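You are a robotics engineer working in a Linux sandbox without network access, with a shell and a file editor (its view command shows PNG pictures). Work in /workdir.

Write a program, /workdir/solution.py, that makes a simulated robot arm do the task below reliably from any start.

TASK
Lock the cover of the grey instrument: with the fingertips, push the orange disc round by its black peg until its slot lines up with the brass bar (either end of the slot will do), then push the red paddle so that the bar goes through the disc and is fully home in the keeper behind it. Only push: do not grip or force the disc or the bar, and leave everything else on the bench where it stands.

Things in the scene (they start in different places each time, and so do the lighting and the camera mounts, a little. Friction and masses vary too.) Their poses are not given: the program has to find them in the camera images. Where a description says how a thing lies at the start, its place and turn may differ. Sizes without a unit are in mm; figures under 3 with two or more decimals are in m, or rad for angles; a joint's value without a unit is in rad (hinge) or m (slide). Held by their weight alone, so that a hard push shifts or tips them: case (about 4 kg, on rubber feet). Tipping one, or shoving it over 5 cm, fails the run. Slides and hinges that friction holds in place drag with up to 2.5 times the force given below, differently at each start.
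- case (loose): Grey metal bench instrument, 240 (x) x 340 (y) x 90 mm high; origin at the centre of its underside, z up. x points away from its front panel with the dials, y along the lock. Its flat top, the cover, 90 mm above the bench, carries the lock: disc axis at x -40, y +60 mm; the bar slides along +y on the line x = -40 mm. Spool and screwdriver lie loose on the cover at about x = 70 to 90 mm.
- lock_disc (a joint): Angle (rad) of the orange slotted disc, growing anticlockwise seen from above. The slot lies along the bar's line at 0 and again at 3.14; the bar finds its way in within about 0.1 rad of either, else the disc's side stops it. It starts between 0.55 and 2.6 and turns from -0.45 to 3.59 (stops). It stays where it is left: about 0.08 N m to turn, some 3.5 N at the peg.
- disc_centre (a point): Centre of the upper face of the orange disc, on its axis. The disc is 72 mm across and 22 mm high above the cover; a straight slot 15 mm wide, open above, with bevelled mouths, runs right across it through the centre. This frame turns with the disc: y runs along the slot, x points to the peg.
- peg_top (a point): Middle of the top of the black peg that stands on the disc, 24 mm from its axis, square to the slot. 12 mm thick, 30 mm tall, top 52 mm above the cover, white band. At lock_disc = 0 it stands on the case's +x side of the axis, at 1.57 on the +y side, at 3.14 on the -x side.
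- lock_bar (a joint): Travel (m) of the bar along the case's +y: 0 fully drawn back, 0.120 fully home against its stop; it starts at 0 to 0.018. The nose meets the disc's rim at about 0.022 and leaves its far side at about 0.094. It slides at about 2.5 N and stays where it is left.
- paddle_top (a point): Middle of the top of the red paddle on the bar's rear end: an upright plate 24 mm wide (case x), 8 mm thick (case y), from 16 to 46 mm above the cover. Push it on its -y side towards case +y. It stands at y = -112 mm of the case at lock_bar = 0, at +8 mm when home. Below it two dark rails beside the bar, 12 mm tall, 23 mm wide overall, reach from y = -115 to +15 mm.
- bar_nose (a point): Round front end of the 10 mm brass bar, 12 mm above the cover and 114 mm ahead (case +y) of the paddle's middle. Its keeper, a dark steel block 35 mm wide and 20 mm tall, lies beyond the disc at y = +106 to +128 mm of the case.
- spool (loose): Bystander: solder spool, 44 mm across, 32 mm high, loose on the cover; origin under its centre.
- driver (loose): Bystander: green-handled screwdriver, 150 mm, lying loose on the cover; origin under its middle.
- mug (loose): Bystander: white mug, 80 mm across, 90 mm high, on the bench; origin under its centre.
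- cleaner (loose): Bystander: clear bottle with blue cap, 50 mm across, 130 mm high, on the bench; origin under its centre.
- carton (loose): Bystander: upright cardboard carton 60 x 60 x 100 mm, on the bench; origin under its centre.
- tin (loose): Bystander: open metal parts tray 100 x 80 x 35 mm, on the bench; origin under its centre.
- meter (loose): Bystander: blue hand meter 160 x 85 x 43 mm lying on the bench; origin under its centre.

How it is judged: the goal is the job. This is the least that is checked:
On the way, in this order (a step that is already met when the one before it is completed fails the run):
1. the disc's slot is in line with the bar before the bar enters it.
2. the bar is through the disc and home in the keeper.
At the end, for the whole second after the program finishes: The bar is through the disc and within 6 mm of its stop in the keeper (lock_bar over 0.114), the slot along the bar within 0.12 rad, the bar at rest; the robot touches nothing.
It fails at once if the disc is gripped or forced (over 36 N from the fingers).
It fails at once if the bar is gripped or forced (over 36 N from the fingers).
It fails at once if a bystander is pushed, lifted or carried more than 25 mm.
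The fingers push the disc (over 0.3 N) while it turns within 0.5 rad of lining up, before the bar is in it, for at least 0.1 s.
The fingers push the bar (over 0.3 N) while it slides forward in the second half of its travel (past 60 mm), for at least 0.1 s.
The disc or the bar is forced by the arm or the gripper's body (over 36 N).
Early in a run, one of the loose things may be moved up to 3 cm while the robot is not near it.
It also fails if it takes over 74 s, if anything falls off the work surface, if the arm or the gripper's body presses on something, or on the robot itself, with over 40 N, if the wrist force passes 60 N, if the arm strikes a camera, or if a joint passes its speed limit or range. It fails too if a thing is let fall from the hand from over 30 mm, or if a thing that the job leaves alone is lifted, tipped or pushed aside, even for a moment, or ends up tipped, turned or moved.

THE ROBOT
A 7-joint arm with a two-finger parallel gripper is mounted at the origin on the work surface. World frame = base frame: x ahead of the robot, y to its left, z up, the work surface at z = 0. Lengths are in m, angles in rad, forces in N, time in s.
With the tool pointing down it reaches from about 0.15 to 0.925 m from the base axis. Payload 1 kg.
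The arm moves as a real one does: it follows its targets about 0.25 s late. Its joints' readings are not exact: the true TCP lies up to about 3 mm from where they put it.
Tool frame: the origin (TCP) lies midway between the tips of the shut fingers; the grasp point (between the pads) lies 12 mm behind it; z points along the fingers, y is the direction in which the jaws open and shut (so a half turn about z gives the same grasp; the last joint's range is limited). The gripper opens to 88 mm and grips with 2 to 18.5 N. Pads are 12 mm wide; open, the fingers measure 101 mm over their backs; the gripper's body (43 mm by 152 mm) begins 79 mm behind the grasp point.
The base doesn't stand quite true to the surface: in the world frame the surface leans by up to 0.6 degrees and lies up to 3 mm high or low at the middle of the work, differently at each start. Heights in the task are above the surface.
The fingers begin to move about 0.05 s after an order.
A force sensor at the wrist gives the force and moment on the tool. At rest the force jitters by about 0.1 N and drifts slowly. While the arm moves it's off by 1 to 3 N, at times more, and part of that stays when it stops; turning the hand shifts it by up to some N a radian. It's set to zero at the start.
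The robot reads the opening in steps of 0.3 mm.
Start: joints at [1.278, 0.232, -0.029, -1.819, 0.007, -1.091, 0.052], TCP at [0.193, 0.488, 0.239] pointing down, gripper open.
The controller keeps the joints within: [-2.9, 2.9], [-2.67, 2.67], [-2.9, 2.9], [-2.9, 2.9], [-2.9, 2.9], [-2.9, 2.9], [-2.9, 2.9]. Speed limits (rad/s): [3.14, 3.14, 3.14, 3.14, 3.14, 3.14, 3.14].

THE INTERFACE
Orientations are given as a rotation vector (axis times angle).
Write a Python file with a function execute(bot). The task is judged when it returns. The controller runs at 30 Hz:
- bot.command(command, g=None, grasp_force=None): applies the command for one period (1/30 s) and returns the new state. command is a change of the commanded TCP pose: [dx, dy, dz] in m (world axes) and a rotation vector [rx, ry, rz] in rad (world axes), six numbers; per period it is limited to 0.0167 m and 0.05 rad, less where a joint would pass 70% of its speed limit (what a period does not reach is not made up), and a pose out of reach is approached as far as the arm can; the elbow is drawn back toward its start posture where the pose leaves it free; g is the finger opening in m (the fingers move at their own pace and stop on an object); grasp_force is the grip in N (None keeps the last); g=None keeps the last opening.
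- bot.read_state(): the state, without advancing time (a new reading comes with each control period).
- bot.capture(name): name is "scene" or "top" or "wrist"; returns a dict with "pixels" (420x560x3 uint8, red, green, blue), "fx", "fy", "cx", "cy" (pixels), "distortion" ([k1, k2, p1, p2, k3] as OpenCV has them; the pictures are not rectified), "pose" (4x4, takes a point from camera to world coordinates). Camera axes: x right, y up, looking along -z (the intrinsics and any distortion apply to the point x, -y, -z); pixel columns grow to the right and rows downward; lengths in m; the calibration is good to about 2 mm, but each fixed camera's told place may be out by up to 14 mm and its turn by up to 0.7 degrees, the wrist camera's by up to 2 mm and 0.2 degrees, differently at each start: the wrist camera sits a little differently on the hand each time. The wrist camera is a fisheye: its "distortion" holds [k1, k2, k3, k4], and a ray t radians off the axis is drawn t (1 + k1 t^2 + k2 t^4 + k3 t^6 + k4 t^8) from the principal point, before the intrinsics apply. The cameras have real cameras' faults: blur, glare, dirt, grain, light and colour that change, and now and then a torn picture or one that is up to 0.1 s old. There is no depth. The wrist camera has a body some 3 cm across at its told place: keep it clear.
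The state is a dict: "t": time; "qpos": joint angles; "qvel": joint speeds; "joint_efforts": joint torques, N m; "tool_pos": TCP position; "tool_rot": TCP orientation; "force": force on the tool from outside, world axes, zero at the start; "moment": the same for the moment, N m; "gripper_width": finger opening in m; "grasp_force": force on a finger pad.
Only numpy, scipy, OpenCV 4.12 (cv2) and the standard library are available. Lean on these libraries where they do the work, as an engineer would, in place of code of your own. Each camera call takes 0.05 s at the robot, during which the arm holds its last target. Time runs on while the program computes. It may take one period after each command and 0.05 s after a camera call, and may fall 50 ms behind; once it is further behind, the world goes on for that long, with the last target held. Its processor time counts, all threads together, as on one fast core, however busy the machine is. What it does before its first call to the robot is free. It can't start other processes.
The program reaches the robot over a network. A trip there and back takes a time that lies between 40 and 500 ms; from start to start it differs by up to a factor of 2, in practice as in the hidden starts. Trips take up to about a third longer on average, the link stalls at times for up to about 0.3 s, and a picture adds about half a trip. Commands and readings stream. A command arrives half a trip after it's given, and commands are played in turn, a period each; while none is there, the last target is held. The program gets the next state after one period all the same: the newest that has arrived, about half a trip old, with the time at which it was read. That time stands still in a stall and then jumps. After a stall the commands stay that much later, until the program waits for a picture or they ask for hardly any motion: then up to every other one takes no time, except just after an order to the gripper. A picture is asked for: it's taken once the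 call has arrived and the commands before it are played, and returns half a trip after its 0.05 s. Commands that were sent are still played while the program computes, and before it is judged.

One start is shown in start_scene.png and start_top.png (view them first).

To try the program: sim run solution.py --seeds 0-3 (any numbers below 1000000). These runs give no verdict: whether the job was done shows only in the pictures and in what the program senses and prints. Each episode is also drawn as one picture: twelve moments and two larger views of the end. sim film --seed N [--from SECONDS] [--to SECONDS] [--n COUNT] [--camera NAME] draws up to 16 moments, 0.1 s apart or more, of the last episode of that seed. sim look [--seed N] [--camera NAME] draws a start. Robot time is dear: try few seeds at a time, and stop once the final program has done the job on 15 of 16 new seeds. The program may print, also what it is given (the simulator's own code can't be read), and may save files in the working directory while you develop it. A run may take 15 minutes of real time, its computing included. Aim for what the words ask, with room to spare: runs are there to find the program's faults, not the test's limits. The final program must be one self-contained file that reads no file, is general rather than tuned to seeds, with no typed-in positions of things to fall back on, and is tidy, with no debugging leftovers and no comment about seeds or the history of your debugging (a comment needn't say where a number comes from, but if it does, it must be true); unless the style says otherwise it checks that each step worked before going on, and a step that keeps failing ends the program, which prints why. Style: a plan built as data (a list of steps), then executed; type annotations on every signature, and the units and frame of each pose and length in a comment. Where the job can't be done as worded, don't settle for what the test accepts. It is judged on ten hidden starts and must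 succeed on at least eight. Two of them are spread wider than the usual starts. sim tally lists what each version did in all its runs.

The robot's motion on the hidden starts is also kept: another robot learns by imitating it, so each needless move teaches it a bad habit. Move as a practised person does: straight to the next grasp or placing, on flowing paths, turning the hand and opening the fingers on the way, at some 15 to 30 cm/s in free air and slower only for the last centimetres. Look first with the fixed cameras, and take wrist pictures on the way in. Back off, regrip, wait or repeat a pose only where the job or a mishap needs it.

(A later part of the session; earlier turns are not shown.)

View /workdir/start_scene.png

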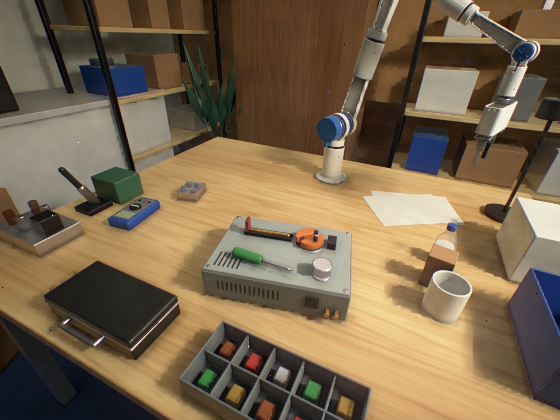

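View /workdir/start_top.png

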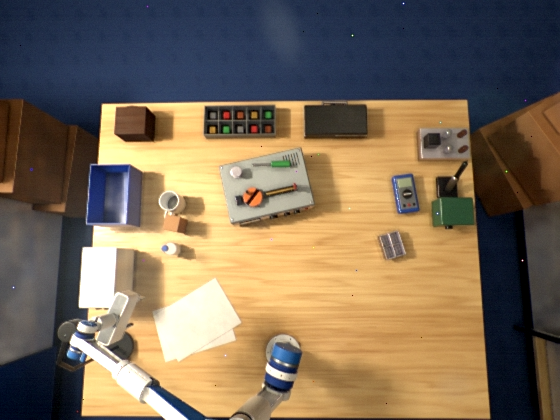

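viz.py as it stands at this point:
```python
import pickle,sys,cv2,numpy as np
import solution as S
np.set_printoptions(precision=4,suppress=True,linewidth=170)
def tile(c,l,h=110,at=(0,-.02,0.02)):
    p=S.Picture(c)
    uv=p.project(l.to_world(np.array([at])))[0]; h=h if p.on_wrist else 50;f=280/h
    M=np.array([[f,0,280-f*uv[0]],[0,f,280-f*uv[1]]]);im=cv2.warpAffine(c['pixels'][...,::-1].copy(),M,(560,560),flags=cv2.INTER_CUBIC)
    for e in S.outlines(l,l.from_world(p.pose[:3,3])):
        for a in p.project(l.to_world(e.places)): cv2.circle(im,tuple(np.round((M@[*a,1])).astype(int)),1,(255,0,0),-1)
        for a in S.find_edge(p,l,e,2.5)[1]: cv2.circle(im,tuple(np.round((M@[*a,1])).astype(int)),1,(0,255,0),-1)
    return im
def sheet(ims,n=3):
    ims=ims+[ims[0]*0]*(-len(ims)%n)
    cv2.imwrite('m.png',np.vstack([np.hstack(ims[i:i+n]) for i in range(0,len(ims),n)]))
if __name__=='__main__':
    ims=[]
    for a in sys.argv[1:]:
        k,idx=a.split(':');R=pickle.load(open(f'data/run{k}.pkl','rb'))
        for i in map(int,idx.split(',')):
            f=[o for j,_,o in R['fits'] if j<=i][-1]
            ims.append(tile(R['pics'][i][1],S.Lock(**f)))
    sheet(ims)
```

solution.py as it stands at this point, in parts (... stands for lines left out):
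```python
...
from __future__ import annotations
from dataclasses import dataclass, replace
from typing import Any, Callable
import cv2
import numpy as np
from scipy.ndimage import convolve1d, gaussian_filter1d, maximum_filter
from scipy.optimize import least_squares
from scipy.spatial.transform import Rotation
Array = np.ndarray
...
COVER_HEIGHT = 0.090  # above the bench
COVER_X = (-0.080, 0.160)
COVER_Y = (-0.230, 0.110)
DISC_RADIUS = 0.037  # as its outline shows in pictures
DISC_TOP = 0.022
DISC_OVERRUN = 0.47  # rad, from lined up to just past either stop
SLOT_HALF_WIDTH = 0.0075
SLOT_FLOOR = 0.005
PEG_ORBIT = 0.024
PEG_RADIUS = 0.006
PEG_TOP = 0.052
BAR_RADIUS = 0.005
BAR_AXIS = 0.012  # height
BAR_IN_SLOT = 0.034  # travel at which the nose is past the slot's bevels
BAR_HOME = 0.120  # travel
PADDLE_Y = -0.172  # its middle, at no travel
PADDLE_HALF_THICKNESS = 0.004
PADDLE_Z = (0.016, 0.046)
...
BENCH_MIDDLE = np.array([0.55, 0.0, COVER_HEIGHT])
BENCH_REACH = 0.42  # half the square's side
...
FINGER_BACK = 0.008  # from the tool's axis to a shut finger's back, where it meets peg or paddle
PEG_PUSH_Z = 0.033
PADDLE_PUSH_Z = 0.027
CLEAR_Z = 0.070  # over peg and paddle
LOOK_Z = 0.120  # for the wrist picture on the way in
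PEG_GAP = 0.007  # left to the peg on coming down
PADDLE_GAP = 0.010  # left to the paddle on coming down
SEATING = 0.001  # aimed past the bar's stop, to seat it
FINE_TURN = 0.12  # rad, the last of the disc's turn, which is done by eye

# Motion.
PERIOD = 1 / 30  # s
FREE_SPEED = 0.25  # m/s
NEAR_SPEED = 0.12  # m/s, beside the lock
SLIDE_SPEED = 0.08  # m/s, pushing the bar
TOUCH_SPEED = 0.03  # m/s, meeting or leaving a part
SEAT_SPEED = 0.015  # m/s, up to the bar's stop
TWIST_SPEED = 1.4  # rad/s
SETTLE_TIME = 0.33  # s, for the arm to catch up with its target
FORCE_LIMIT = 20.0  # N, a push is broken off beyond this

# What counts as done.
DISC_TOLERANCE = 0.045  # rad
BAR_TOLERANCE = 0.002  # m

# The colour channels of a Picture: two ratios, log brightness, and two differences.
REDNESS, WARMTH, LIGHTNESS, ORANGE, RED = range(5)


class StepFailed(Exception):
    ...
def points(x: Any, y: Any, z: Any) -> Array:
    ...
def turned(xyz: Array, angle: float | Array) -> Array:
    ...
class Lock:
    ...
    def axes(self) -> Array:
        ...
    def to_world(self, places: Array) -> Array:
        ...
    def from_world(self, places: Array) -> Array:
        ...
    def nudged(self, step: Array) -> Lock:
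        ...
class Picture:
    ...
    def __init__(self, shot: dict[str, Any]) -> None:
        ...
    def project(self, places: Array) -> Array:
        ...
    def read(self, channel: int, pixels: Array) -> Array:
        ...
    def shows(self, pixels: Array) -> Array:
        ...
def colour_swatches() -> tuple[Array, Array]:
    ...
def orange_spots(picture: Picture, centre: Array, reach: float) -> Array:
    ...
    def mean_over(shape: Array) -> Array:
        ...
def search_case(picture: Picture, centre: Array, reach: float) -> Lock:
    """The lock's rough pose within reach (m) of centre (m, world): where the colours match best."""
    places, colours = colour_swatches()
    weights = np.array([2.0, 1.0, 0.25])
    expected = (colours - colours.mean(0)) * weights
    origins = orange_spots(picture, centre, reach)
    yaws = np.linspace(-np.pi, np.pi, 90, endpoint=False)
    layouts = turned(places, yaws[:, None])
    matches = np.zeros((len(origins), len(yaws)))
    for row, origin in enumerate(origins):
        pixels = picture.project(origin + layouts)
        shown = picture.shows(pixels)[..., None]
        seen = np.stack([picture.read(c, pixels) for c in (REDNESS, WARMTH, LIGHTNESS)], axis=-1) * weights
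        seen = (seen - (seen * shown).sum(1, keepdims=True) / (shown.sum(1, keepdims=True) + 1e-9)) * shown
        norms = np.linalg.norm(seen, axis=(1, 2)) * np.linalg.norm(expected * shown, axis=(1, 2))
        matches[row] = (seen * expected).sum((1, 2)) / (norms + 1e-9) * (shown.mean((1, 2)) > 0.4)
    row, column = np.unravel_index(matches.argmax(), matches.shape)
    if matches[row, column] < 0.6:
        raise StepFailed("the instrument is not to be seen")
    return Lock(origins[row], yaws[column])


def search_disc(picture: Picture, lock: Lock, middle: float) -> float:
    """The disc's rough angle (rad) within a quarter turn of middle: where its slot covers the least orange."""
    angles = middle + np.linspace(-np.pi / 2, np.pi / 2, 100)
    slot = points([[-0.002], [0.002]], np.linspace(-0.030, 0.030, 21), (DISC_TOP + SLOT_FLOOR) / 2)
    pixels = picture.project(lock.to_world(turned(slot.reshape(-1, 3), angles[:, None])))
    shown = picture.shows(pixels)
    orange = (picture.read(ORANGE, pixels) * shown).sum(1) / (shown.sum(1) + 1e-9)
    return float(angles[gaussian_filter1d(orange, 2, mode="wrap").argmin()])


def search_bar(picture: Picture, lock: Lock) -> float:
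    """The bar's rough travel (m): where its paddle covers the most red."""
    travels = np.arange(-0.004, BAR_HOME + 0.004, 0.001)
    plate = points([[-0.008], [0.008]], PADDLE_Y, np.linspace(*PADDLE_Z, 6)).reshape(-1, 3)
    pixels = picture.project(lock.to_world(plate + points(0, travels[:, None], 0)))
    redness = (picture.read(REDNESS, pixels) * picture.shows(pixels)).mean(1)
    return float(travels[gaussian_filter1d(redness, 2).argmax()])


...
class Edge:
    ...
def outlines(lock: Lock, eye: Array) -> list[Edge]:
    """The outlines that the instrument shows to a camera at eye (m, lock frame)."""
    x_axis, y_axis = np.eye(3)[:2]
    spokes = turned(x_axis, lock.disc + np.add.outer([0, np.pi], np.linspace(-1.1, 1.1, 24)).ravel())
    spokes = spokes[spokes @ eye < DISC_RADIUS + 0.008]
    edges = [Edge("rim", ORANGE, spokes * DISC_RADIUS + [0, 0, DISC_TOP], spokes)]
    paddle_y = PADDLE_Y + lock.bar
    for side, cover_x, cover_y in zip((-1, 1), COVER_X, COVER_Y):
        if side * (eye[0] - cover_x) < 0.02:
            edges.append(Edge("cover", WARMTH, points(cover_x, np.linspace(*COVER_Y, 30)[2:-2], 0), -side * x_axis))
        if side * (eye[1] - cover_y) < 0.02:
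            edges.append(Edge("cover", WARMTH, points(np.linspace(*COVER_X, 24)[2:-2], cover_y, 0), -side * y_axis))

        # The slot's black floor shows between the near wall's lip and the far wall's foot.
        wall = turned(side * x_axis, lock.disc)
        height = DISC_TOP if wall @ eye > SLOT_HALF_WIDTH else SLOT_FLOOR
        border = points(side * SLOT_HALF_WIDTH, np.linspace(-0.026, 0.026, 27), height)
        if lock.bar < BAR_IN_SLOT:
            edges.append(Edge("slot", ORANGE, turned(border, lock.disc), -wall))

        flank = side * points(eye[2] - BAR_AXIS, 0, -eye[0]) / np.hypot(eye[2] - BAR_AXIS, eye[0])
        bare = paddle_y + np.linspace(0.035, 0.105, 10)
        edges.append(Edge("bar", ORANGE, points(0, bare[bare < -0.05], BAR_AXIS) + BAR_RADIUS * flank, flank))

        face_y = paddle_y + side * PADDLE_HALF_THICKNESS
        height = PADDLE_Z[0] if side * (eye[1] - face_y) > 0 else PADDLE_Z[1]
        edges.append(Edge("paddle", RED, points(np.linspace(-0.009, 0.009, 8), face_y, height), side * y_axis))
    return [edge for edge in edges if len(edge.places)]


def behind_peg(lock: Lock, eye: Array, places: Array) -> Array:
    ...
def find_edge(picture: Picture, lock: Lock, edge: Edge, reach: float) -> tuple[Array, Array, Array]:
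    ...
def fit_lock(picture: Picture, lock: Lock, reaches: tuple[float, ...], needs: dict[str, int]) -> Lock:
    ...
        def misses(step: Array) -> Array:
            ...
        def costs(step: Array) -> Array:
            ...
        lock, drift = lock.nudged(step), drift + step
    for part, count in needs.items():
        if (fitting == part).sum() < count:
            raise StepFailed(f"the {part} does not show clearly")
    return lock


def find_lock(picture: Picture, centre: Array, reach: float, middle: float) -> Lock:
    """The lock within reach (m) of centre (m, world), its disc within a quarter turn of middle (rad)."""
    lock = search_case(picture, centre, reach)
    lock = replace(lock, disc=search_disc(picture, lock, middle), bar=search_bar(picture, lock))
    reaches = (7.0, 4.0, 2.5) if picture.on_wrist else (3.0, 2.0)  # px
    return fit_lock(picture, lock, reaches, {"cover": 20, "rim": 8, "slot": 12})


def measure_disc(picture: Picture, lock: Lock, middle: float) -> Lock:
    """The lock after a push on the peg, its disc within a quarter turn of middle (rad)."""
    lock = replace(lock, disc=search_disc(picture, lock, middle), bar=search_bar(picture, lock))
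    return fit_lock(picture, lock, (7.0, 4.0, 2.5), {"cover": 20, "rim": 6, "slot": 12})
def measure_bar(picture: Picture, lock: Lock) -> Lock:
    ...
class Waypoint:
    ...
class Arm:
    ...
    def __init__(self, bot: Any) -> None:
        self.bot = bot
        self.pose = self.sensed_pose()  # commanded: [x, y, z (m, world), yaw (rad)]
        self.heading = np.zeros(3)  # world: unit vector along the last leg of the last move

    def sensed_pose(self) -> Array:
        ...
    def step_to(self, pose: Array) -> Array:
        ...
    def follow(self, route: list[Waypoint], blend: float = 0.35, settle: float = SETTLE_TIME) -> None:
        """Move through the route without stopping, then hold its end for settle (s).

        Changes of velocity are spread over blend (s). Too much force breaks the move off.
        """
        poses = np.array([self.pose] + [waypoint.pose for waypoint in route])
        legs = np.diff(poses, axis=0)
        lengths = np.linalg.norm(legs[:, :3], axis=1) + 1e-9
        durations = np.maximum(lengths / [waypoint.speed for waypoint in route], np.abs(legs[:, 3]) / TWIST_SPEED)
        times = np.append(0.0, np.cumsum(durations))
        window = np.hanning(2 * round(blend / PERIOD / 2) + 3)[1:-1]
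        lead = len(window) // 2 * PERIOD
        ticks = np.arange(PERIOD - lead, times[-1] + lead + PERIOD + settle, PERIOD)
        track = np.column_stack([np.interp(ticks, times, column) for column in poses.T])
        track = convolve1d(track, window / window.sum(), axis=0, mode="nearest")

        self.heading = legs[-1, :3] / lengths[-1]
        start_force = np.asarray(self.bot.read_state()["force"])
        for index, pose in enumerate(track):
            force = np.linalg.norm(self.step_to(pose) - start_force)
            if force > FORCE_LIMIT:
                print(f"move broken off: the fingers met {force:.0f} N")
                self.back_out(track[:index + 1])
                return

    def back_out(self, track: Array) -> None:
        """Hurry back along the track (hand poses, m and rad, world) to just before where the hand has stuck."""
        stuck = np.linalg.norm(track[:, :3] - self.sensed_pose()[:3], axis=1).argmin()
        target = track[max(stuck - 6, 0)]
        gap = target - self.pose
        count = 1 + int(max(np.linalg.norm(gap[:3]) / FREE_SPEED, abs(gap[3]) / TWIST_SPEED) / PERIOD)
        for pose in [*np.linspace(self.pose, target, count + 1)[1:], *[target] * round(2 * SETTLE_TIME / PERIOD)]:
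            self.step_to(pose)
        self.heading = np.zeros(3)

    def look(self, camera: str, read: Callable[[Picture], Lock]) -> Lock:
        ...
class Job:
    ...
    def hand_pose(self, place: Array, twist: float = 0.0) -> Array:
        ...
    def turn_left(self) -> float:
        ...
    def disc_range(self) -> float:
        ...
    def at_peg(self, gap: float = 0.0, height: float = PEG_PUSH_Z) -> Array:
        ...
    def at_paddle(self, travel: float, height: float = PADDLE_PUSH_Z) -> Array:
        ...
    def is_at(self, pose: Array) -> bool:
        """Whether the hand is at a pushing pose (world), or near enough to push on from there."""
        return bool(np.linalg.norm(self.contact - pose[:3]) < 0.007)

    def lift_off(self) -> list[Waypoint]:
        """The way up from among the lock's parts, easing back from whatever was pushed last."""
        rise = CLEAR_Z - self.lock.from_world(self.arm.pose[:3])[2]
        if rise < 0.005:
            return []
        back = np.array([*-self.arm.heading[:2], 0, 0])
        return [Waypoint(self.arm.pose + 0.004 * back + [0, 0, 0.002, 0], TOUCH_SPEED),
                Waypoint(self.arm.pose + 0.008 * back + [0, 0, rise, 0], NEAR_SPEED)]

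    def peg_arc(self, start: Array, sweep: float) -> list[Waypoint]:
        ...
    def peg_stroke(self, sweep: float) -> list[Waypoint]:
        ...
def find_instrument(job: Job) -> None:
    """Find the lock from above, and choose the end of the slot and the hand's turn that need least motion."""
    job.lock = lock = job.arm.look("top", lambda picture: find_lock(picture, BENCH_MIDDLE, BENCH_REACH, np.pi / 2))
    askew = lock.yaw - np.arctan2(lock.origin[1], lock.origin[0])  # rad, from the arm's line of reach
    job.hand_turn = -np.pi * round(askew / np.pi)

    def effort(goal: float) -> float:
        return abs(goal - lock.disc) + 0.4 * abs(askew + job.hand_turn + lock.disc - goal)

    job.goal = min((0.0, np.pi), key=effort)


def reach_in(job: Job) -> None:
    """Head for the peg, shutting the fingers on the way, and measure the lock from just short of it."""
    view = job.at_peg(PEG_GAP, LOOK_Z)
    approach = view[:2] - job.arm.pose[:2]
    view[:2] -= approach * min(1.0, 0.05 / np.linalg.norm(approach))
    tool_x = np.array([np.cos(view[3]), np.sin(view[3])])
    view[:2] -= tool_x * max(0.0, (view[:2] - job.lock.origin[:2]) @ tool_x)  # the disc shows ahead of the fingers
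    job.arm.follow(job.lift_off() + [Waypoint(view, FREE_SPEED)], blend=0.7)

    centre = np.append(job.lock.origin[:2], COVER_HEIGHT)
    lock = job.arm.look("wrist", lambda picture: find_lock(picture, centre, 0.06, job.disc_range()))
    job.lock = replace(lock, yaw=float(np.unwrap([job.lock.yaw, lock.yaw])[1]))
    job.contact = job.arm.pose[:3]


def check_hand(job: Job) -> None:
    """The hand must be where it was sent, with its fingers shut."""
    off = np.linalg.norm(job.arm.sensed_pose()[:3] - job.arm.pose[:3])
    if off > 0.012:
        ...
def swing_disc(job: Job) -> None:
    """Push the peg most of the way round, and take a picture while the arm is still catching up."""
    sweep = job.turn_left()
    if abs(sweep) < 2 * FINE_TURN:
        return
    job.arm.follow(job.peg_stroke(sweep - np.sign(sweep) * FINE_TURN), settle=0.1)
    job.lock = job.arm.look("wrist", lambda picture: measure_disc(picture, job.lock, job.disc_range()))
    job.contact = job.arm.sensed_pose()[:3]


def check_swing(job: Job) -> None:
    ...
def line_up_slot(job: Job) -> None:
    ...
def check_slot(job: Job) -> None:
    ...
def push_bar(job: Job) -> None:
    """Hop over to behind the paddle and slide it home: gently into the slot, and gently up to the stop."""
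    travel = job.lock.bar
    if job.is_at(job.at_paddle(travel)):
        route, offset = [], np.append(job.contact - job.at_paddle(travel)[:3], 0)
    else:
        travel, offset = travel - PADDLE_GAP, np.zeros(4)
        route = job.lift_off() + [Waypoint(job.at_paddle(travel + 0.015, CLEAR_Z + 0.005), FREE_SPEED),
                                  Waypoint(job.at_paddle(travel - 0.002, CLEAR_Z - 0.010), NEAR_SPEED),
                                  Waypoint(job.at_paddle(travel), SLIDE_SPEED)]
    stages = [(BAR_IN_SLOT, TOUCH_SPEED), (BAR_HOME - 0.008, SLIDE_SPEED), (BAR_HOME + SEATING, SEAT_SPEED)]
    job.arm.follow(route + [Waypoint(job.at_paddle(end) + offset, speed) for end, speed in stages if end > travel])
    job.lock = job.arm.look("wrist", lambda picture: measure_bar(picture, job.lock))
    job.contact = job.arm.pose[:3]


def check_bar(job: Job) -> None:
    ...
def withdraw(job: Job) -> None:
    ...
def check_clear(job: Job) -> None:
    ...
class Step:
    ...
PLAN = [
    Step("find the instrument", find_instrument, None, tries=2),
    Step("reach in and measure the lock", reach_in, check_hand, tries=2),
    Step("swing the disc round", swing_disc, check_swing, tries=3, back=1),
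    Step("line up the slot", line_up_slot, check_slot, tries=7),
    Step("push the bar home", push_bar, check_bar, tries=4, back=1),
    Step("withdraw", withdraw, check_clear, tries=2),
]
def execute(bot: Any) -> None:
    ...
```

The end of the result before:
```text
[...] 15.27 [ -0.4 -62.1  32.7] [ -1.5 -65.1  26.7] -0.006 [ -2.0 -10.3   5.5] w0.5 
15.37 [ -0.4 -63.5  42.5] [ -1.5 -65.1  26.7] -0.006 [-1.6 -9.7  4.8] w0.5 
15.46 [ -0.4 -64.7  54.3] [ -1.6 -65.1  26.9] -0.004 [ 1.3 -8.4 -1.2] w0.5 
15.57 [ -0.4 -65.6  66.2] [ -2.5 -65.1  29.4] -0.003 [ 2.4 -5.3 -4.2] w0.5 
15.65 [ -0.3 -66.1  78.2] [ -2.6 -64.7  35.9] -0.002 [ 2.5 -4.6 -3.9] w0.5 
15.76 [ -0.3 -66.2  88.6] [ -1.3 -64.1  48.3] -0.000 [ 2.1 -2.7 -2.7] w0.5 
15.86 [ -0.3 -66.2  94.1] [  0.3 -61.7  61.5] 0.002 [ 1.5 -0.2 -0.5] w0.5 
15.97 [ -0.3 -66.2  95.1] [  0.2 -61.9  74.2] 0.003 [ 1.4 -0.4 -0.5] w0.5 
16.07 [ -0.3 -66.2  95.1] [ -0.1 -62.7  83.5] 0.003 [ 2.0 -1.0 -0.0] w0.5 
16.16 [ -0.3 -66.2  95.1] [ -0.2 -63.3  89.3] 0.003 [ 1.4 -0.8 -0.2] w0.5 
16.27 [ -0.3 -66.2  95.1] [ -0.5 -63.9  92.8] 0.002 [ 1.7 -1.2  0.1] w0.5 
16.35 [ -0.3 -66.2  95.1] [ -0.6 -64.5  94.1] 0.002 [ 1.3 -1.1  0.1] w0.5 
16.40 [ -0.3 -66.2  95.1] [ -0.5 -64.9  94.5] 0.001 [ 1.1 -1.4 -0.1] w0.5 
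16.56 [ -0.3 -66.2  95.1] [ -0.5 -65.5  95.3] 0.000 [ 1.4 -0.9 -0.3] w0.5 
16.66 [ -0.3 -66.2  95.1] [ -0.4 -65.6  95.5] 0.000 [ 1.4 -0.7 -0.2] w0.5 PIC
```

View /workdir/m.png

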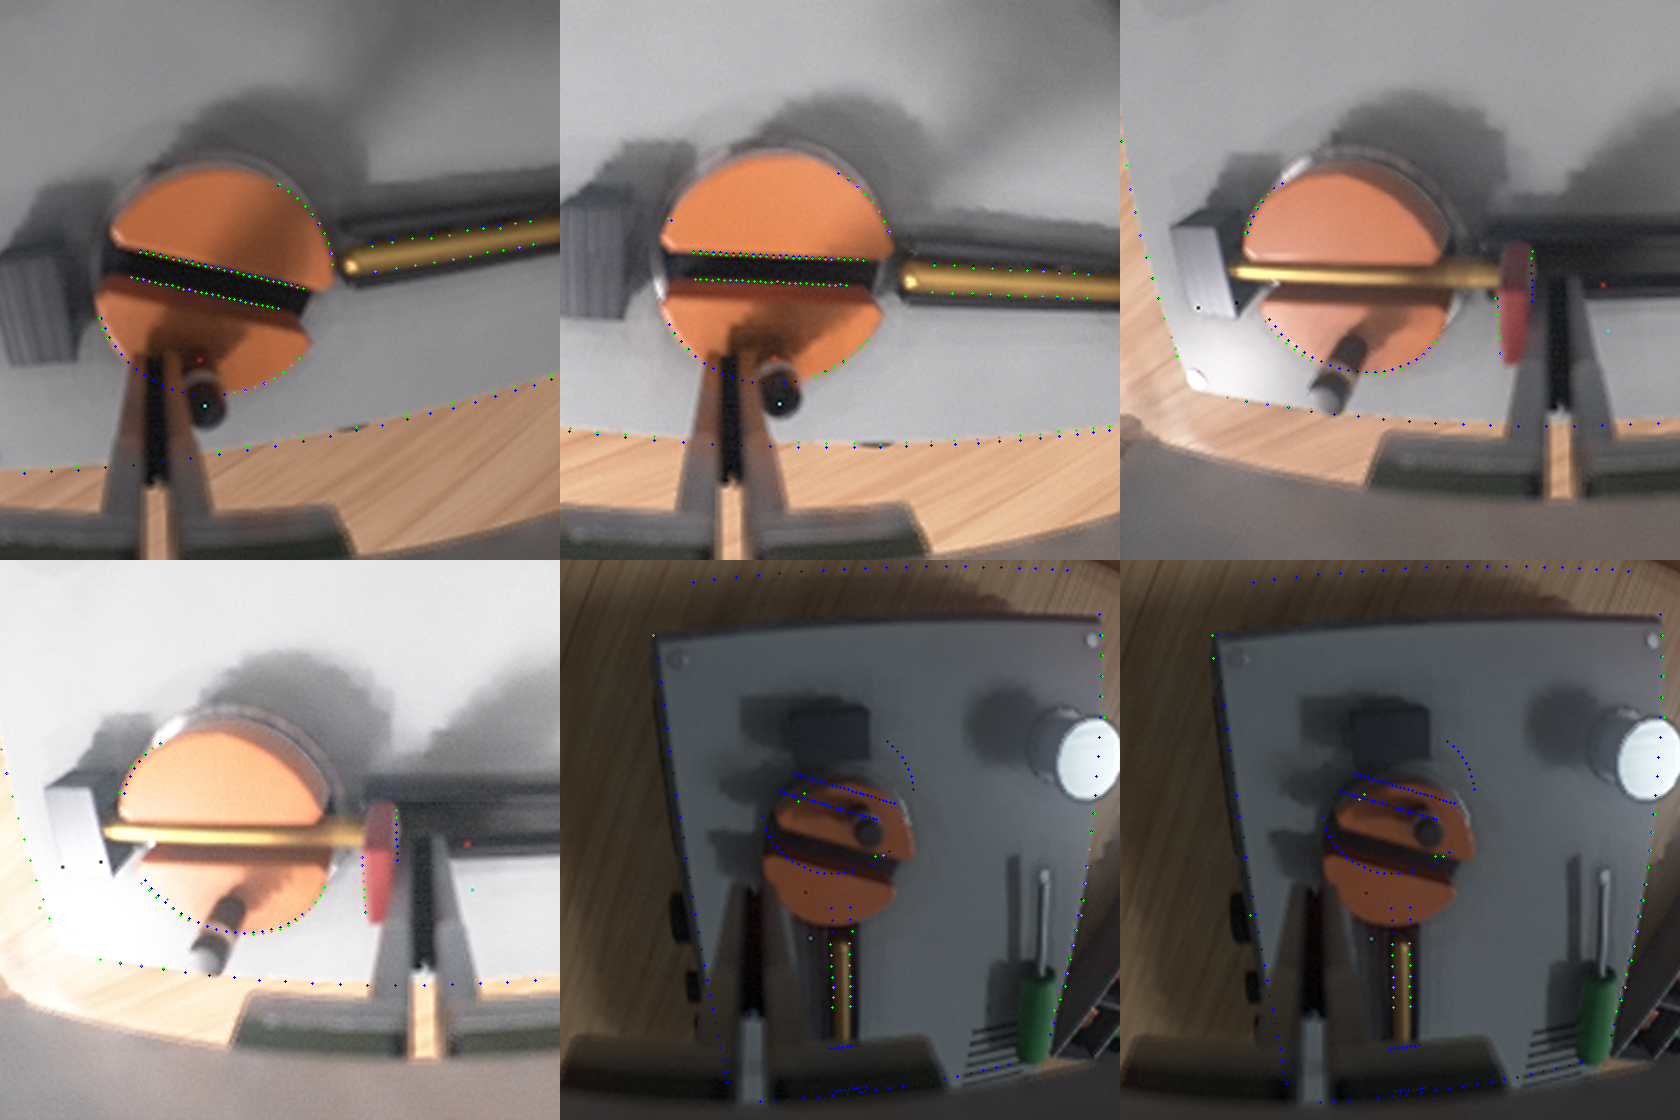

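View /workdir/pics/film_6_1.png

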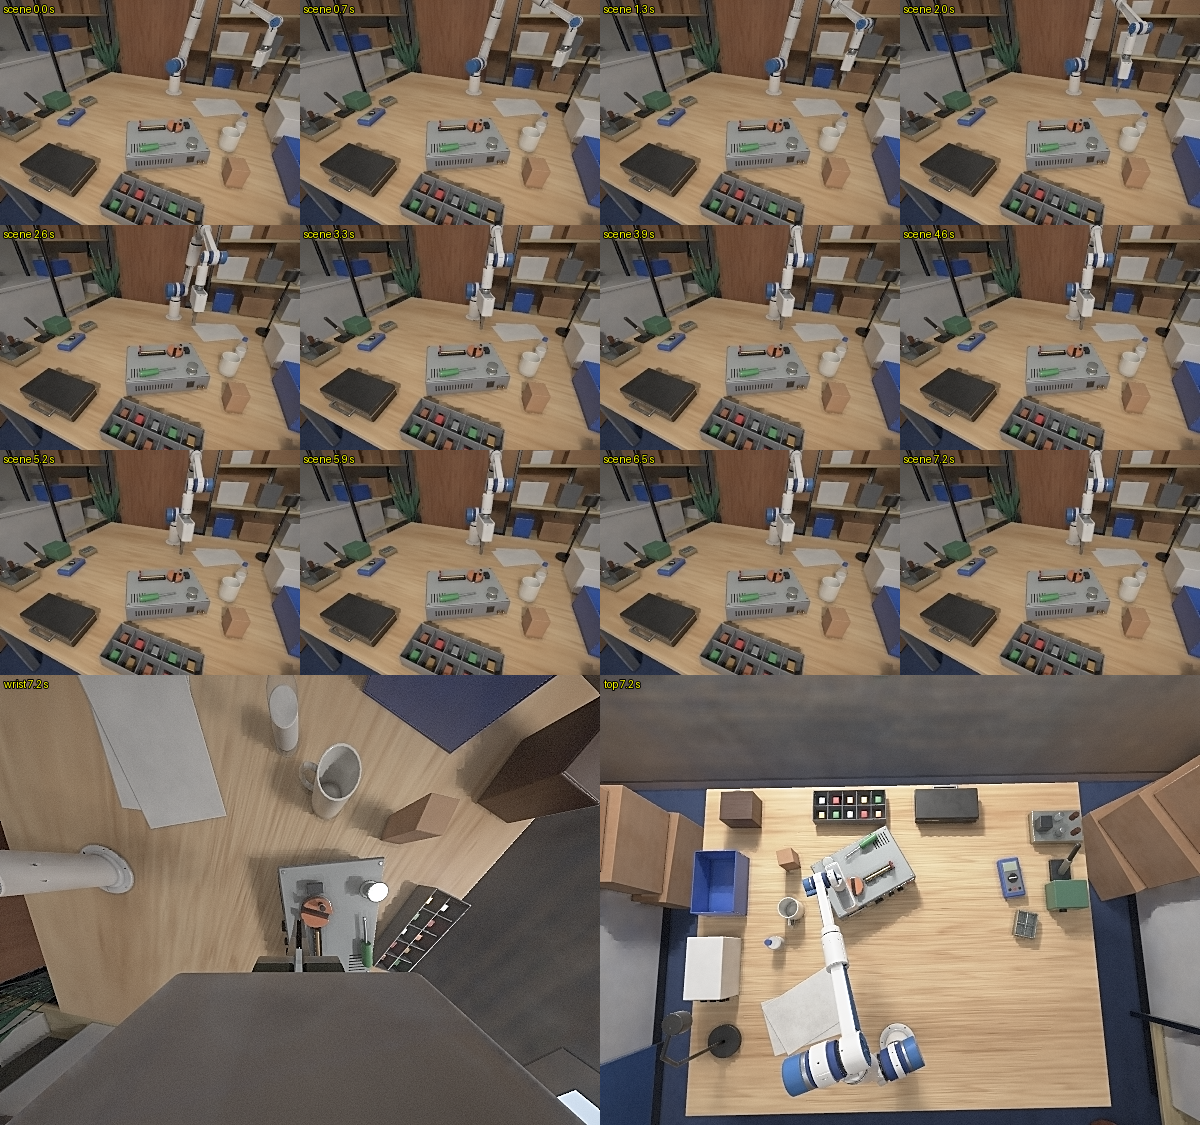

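```bash
cd /workdir; cat > t2.py <<'E'
from viz import *
from dataclasses import replace
R=pickle.load(open('data/run2.pkl','rb'));c=R['pics'][1][1];p=S.Picture(c)
l=S.search_case(p,np.array([.582,.177,.09]),.06);print(l)
l=replace(l,disc=S.search_disc(p,l,1.1));print(l)
c['pixels']=np.clip(c['pixels']*1.8,0,255).astype(np.uint8)
ims=[tile(c,l)]
for r in [(7,),(7,4),(7,4,2.5)]:
    o=S.fit_lock(p,l,r,{});print(o);ims.append(tile(c,o))
sheet(ims,2)
E
python3 t2.py
```

View /workdir/m.png

```text
Lock(origin=array([0.59 , 0.153, 0.09 ]), yaw=np.float64(0.4886921905584125), disc=0.0, bar=0.0, lean=(0.0, 0.0))
Lock(origin=array([0.59 , 0.153, 0.09 ]), yaw=np.float64(0.4886921905584125), disc=1.2110664069450938, bar=0.0, lean=(0.0, 0.0))
Lock(origin=array([0.5913, 0.1536, 0.0875]), yaw=np.float64(0.4938879429463057), disc=np.float64(1.1869204778947706), bar=np.float64(0.0), lean=(np.float64(0.0008830582012168521), np.float64(0.007632207815188657)))
Lock(origin=array([0.5918, 0.1534, 0.0861]), yaw=np.float64(0.4985260805788511), disc=np.float64(1.1846772648733492), bar=np.float64(0.0), lean=(np.float64(0.0015127966418398), np.float64(0.005557040676340507)))
Lock(origin=array([0.5921, 0.1529, 0.0852]), yaw=np.float64(0.50064649385426), disc=np.float64(1.1805609970457744), bar=np.float64(0.0), lean=(np.float64(0.0009007714824810886), np.float64(0.0041645076090030975)))
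```

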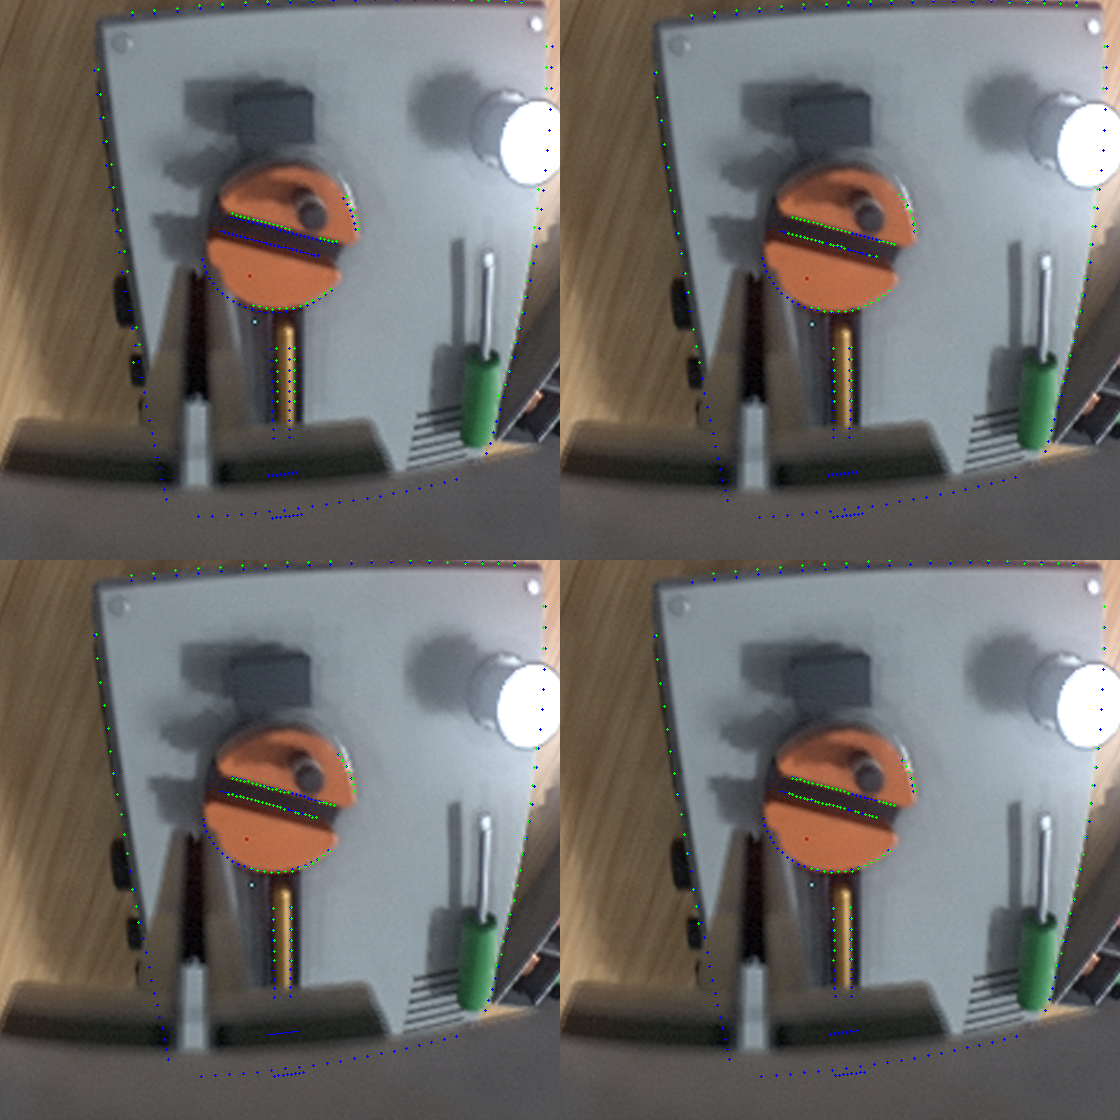

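```bash
cd /workdir; python3 - <<'E'
s=open('solution.py').read()
def rep(a,b):
    global s
    assert s.count(a)==1,(s.count(a),a)
    s=s.replace(a,b)
rep('''    """The bar's rough travel (m): where its paddle covers the most red."""''','''    """The bar's rough travel (m): where its paddle covers the most red, or unchanged if it is out of sight."""''')
rep('''    redness = (picture.read(REDNESS, pixels) * picture.shows(pixels)).mean(1)
    return float(travels[gaussian_filter1d(redness, 2).argmax()])''','''    shown = picture.shows(pixels)
    redness = gaussian_filter1d((picture.read(REDNESS, pixels) * shown).mean(1), 2)
    in_sight = shown[np.abs(travels - lock.bar).argmin()].mean() > 0.6 and redness.max() > 0.08
    return float(travels[redness.argmax()]) if in_sight else lock.bar''')
rep('''        # The slot's black floor shows between the near wall's lip and the far wall's foot.
        wall = turned(side * x_axis, lock.disc)
        height = DISC_TOP if wall @ eye > SLOT_HALF_WIDTH else SLOT_FLOOR
        border = points(side * SLOT_HALF_WIDTH, np.linspace(-0.026, 0.026, 27), height)
        if lock.bar < BAR_IN_SLOT:
            edges.append(Edge("slot", ORANGE, turned(border, lock.disc), -wall))
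''','''        # The near wall of the slot shows only its lip. The far wall shows its foot if lit, its lip if in shade.
        wall = turned(side * x_axis, lock.disc)
        for height, shows in ((DISC_TOP, wall @ eye > SLOT_HALF_WIDTH or wall @ eye < -0.04),
                              (SLOT_FLOOR, wall @ eye <= SLOT_HALF_WIDTH)):
            if shows and lock.bar < BAR_IN_SLOT:
                border = points(side * SLOT_HALF_WIDTH, np.linspace(-0.026, 0.026, 27), height)
                edges.append(Edge("slot", ORANGE, turned(border, lock.disc), -wall))
''')
rep('''def find_lock(picture: Picture, centre: Array, reach: float, middle: float) -> Lock:
    """The lock within reach (m) of centre (m, world), its disc within a quarter turn of middle (rad)."""
    lock = search_case(picture, centre, reach)
    lock = replace(lock, disc=search_disc(picture, lock, middle), bar=search_bar(picture, lock))
    reaches = (7.0, 4.0, 2.5) if picture.on_wrist else (3.0, 2.0)  # px
    return fit_lock(picture, lock, reaches, {"cover": 20, "rim": 8, "slot": 12})
''','''def find_lock(picture: Picture) -> Lock:
    """The lock as it stands at the start, anywhere on the bench."""
    lock = search_case(picture, BENCH_MIDDLE, BENCH_REACH)
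    lock = replace(lock, disc=search_disc(picture, lock, np.pi / 2))
    return fit_lock(picture, lock, (3.0, 2.0), {"cover": 20, "rim": 6, "slot": 12})


def refind_lock(picture: Picture, lock: Lock, middle: float) -> Lock:
    """The lock from close by, allowing for its having been moved; middle (rad) is as in measure_disc."""
    found = search_case(picture, np.append(lock.origin[:2], COVER_HEIGHT), 0.08)
    yaw = float(np.unwrap([lock.yaw, found.yaw])[1])
    return measure_disc(picture, Lock(found.origin, yaw, bar=lock.bar), middle)
''')
rep("lambda picture: find_lock(picture, BENCH_MIDDLE, BENCH_REACH, np.pi / 2))","find_lock)")
rep('''
    centre = np.append(job.lock.origin[:2], COVER_HEIGHT)
    lock = job.arm.look("wrist", lambda picture: find_lock(picture, centre, 0.06, job.disc_range()))
    job.lock = replace(lock, yaw=float(np.unwrap([job.lock.yaw, lock.yaw])[1]))
''','''    job.lock = job.arm.look("wrist", lambda picture: refind_lock(picture, job.lock, job.disc_range()))
''')
rep("SEATING = 0.001  # aimed past the bar's stop, to seat it","SEATING = 0.007  # aimed past the bar's stop, which the arm's give takes up")
rep("BAR_TOLERANCE = 0.002 ","BAR_TOLERANCE = 0.0025 ")
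rep('''        self.heading = np.zeros(3)  # world: unit vector along the last leg of the last move
''','')
rep('''        self.heading = legs[-1, :3] / lengths[-1]
''','')
rep('''        self.heading = np.zeros(3)
''','')
rep('''        rise = CLEAR_Z - self.lock.from_world(self.arm.pose[:3])[2]
        if rise < 0.005:
            return []
        back = np.array([*-self.arm.heading[:2], 0, 0])
        return [Waypoint(self.arm.pose + 0.004 * back + [0, 0, 0.002, 0], TOUCH_SPEED),
                Waypoint(self.arm.pose + 0.008 * back + [0, 0, rise, 0], NEAR_SPEED)]
''','''        place = self.lock.from_world(self.arm.sensed_pose()[:3])
        if place[2] > CLEAR_Z - 0.008:
            return []
        parts = np.array([turned(points(PEG_ORBIT, 0, place[2]), self.lock.disc),
                          points(place[0], PADDLE_Y + self.lock.bar, place[2])])
        away = min(place - parts, key=np.linalg.norm)
        away /= np.linalg.norm(away)
        eased, risen = place + 0.006 * away + [0, 0, 0.002], points(*(place + 0.010 * away)[:2], CLEAR_Z)
        return [Waypoint(np.append(self.lock.to_world(spot), self.arm.pose[3]), speed)
                for spot, speed in ((eased, 2 * TOUCH_SPEED), (risen, NEAR_SPEED))]
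''')
rep("settle=0.1)","settle=0.25)")
rep('''        route, offset = [], np.append(job.contact - job.at_paddle(travel)[:3], 0)
    else:
        travel, offset = travel - PADDLE_GAP, np.zeros(4)
        route =''','''        give = job.lock.from_world(job.contact)[1] - job.lock.from_world(job.at_paddle(travel)[:3])[1]
        route, seating = [], max(SEATING, give + 0.001)
    else:
        travel, seating = travel - PADDLE_GAP, SEATING
        route =''')
rep('''(BAR_HOME - 0.008, SLIDE_SPEED), (BAR_HOME + SEATING, SEAT_SPEED)]
    job.arm.follow(route + [Waypoint(job.at_paddle(end) + offset, speed) for''','''(BAR_HOME - 0.004, SLIDE_SPEED), (BAR_HOME + seating, SEAT_SPEED)]
    job.arm.follow(route + [Waypoint(job.at_paddle(end), speed) for''')
rep("pose[:3]) < 0.007)","pose[:3]) < 0.012)")
open('solution.py','w').write(s)
E
cat solution.py tail.py > dev.py; sim run dev.py --seeds 1-4
```

```text
seed 1: ran (45.32 s, 0.13 s of it while the program computed)
  peaks (forces smoothed over 0.04 s; joint_speed as a share of its limit): {'wrist_N': 8.51, 'joint_speed': 0.42}
  printed:
    t 0.15 [582.4 176.5  77.3] yaw 0.499 disc 1.183 (1.142) bar 4.8 (0) lean [0.001 0.   ] tcp [-192.6  460.2  160.5] F [ 0.1 -0.   0. ]
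    t 3.41 [592.1 153.1  85.1] yaw 0.501 disc 1.183 (1.212) bar 4.8 (5) lean [0.    0.004] tcp [-35.2  29.5 112.5] F [0.7 0.4 0.2]
    t 6.52 [592.2 155.3  85.9] yaw 0.490 disc 0.250 (0.292) bar 3.2 (6) lean [0.002 0.   ] tcp [20.1 19.9 30.7] F [-3.6  4.4  4. ]
    another wrist picture: the slot does not show clearly
    another wrist picture: the slot does not show clearly
    t 8.12 [592.6 155.8  85.5] yaw 0.490 disc 1.902 (1.561) bar 3.4 (4) lean [ 0. -0.] tcp [23.5 17.6 29.5] F [-3.2  4.7  2.3]
    line up the slot, try 1 of 7: the slot is +1.902 rad off the bar's line
    another wrist picture: the slot does not show clearly
    another wrist picture: the slot does not show clearly
    line up the slot, try 2 of 7: the slot does not show clearly
    another wrist picture: the slot does not show clearly
    another wrist picture: the slot does not show clearly
    line up the slot, try 3 of 7: the slot does not show clearly
    t 25.47 [592.6 155.7  85.5] yaw 0.490 disc 1.825 (1.656) bar 3.2 (5) lean [0.002 0.   ] tcp [23.6 16.1 32.3] F [-4.   4.5  1.1]
    line up the slot, try 4 of 7: the slot is +1.825 rad off the bar's line
    t 30.93 [592.9 155.7  85.4] yaw 0.491 disc 1.813 (1.656) bar 3.0 (5) lean [0.002 0.001] tcp [23.5 15.9 32.4] F [-3.6  4.3  0.9]
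    line up the slot, try 5 of 7: the slot is +1.813 rad off the bar's line
    another wrist picture: the slot does not show clearly
    t 36.50 [593.  155.6  85.3] yaw 0.492 disc 1.821 (1.688) bar 3.0 (5) lean [0.003 0.001] tcp [23.7 15.8 32.3] F [-3.7  4.7  0.5]
    line up the slot, try 6 of 7: the slot is +1.821 rad off the bar's line
    another wrist picture: the slot does not show clearly
    t 42.14 [592.8 155.6  85.5] yaw 0.491 disc 1.793 (1.688) bar 3.4 (5) lean [0.002 0.001] tcp [23.9 15.7 32.2] F [-3.9  4.5  1.2]
    line up the slot, try 7 of 7: the slot is +1.793 rad off the bar's line
    stopped: could not line up the slot
    saved 7
seed 2: ran (20.74 s, 0.15 s of it while the program computed)
  peaks (forces smoothed over 0.04 s; joint_speed as a share of its limit): {'wrist_N': 14.22, 'joint_speed': 0.3}
  printed:
    t 0.23 [580.9 109.1  93.2] yaw -0.452 disc 1.786 (1.809) bar 11.8 (0) lean [-0.001  0.   ] tcp [-514.4  171.1  144.7] F [-0.2 -0.1 -0.1]
    t 3.88 [569.3 106.6  84.4] yaw -0.457 disc 1.785 (1.803) bar 9.0 (17) lean [-0.002  0.005] tcp [-23.8  44.5 129.7] F [-0.8  0.   0.5]
    t 7.35 [566.4 105.9  85.6] yaw -0.452 disc 2.685 (2.691) bar 8.4 (8) lean [ 0.003 -0.006] tcp [-18.1  24.3  31.9] F [ 3.5  5.  -3.7]
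    t 8.84 [566.5 105.6  85.6] yaw -0.453 disc 2.894 (2.882) bar 8.0 (8) lean [ 0.004 -0.006] tcp [-25.6  19.5  32.8] F [ 4.5  4.8 -1.8]
    line up the slot, try 1 of 7: the slot is -0.248 rad off the bar's line
    t 10.30 [566.8 105.3  85.8] yaw -0.454 disc 3.082 (3.072) bar 7.9 (8) lean [ 0.004 -0.002] tcp [-29.9  13.7  32.5] F [ 3.1  5.8 -1.9]
    line up the slot, try 2 of 7: the slot is -0.060 rad off the bar's line
    t 11.30 [567.  105.3  85.8] yaw -0.454 disc 3.112 (3.104) bar 7.6 (8) lean [ 0.005 -0.001] tcp [-30.9  12.3  32.5] F [ 2.1  6.  -1.5]
    move broken off: the fingers met 20 N
    t 17.56 [568.3 107.   85.5] yaw -0.454 disc 3.112 (3.112) bar 119.4 (123) lean [ 0.001 -0.001] tcp [  0.4 -65.2  28.1] F [-0.1 -0.3 -0.1]
    locked: the slot was -0.030 rad off the bar's line, the bar is at 119.4 mm
    saved 5
seed 3: ran (26.95 s, 0.17 s of it while the program computed)
  peaks (forces smoothed over 0.04 s; joint_speed as a share of its limit): {'wrist_N': 6.12, 'joint_speed': 0.3}
  printed:
    t 0.16 [529.8  32.8  84.9] yaw 0.082 disc 0.770 (0.857) bar 5.4 (0) lean [0.    0.001] tcp [-298.6  481.1  152.7] F [-0.1  0.2  0. ]
    t 3.57 [529.   42.5  84.6] yaw 0.087 disc 0.748 (0.768) bar 3.9 (5) lean [0.001 0.002] tcp [-50.9  20.  120.5] F [-0.4 -0.2 -0.2]
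    t 6.48 [529.4  41.9  85.8] yaw 0.084 disc 0.269 (0.260) bar 5.8 (4) lean [ 0.001 -0.002] tcp [21.2 19.4 31. ] F [-2.1  3.8 -1.1]
    t 7.83 [529.7  41.6  85.4] yaw 0.086 disc -0.121 (-0.216) bar 5.4 (6) lean [ 0.001 -0.003] tcp [26.2 12.9 32.1] F [-2.5  2.2 -0.6]
    line up the slot, try 1 of 7: the slot is -0.121 rad off the bar's line
    t 10.51 [529.6  42.4  85.7] yaw 0.084 disc 0.054 (0.165) bar 5.6 (7) lean [-0.001 -0.001] tcp [ 24.1 -14.8  33.2] F [-0.4 -0.9 -0.7]
    line up the slot, try 2 of 7: the slot is +0.054 rad off the bar's line
    t 13.16 [529.4  41.8  85.6] yaw 0.084 disc -0.097 (-0.216) bar 4.9 (5) lean [ 0.    -0.002] tcp [24.3 15.6 33.6] F [-0.2 -0.2 -0.7]
    line up the slot, try 3 of 7: the slot is -0.097 rad off the bar's line
    t 15.86 [529.6  42.3  85.7] yaw 0.085 disc 0.057 (0.165) bar 6.3 (6) lean [-0.001 -0.001] tcp [ 23.8 -14.7  32.9] F [-0.1 -0.9 -0.3]
    line up the slot, try 4 of 7: the slot is +0.057 rad off the bar's line
    t 18.46 [529.5  41.8  85.6] yaw 0.084 disc -0.097 (-0.216) bar 5.2 (6) lean [ 0.    -0.002] tcp [24.3 15.1 33.7] F [ 0.3 -0.5 -0.4]
    line up the slot, try 5 of 7: the slot is -0.097 rad off the bar's line
    t 21.10 [529.5  42.4  85.7] yaw 0.084 disc 0.049 (0.165) bar 6.1 (6) lean [-0.001 -0.001] tcp [ 23.9 -14.8  33.2] F [-0.1 -0.9 -0. ]
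    line up the slot, try 6 of 7: the slot is +0.049 rad off the bar's line
    t 23.73 [529.5  41.7  85.5] yaw 0.084 disc -0.104 (-0.184) bar 5.4 (5) lean [ 0.    -0.002] tcp [24.3 15.2 33.7] F [ 0.  -0.1 -0.5]
    line up the slot, try 7 of 7: the slot is -0.104 rad off the bar's line
    stopped: could not line up the slot
    saved 6
seed 4: ran (17.66 s, 0.15 s of it while the program computed)
  peaks (forces smoothed over 0.04 s; joint_speed as a share of its limit): {'wrist_N': 10.15, 'joint_speed': 0.31}
  printed:
    t 0.12 [634.2 141.1  82.7] yaw -0.474 disc 1.783 (1.809) bar 8.1 (0) lean [-0.001  0.001] tcp [-551.   107.3  155.6] F [ 0.1 -0.1 -0.1]
    t 3.80 [643.7 138.5  87.1] yaw -0.464 disc 1.797 (1.739) bar 3.5 (2) lean [-0.005  0.005] tcp [-43.3  28.9 116. ] F [0.6 1.3 0.1]
    t 7.42 [643.  138.9  85.8] yaw -0.460 disc 2.887 (2.882) bar 1.1 (3) lean [-0.003 -0.007] tcp [-20.5  19.4  33.7] F [ 3.   5.4 -3.1]
    t 8.59 [643.3 138.8  85.7] yaw -0.461 disc 3.137 (3.136) bar 0.9 (2) lean [-0.003 -0.005] tcp [-24.7  13.8  34.4] F [ 3.   5.6 -2.8]
    t 14.42 [644.7 139.9  86.6] yaw -0.465 disc 3.137 (3.137) bar 120.0 (123) lean [-0.004  0.002] tcp [ -0.6 -64.7  26. ] F [-3.2 -6.7  5.7]
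    locked: the slot was -0.005 rad off the bar's line, the bar is at 120.0 mm
    saved 4
seed 1 drawn, picture: /workdir/pics/film_10_1.png
seed 2 drawn, picture: /workdir/pics/film_10_2.png
seed 3 drawn, picture: /workdir/pics/film_10_3.png
seed 4 drawn, picture: /workdir/pics/film_10_4.png
4 run
```

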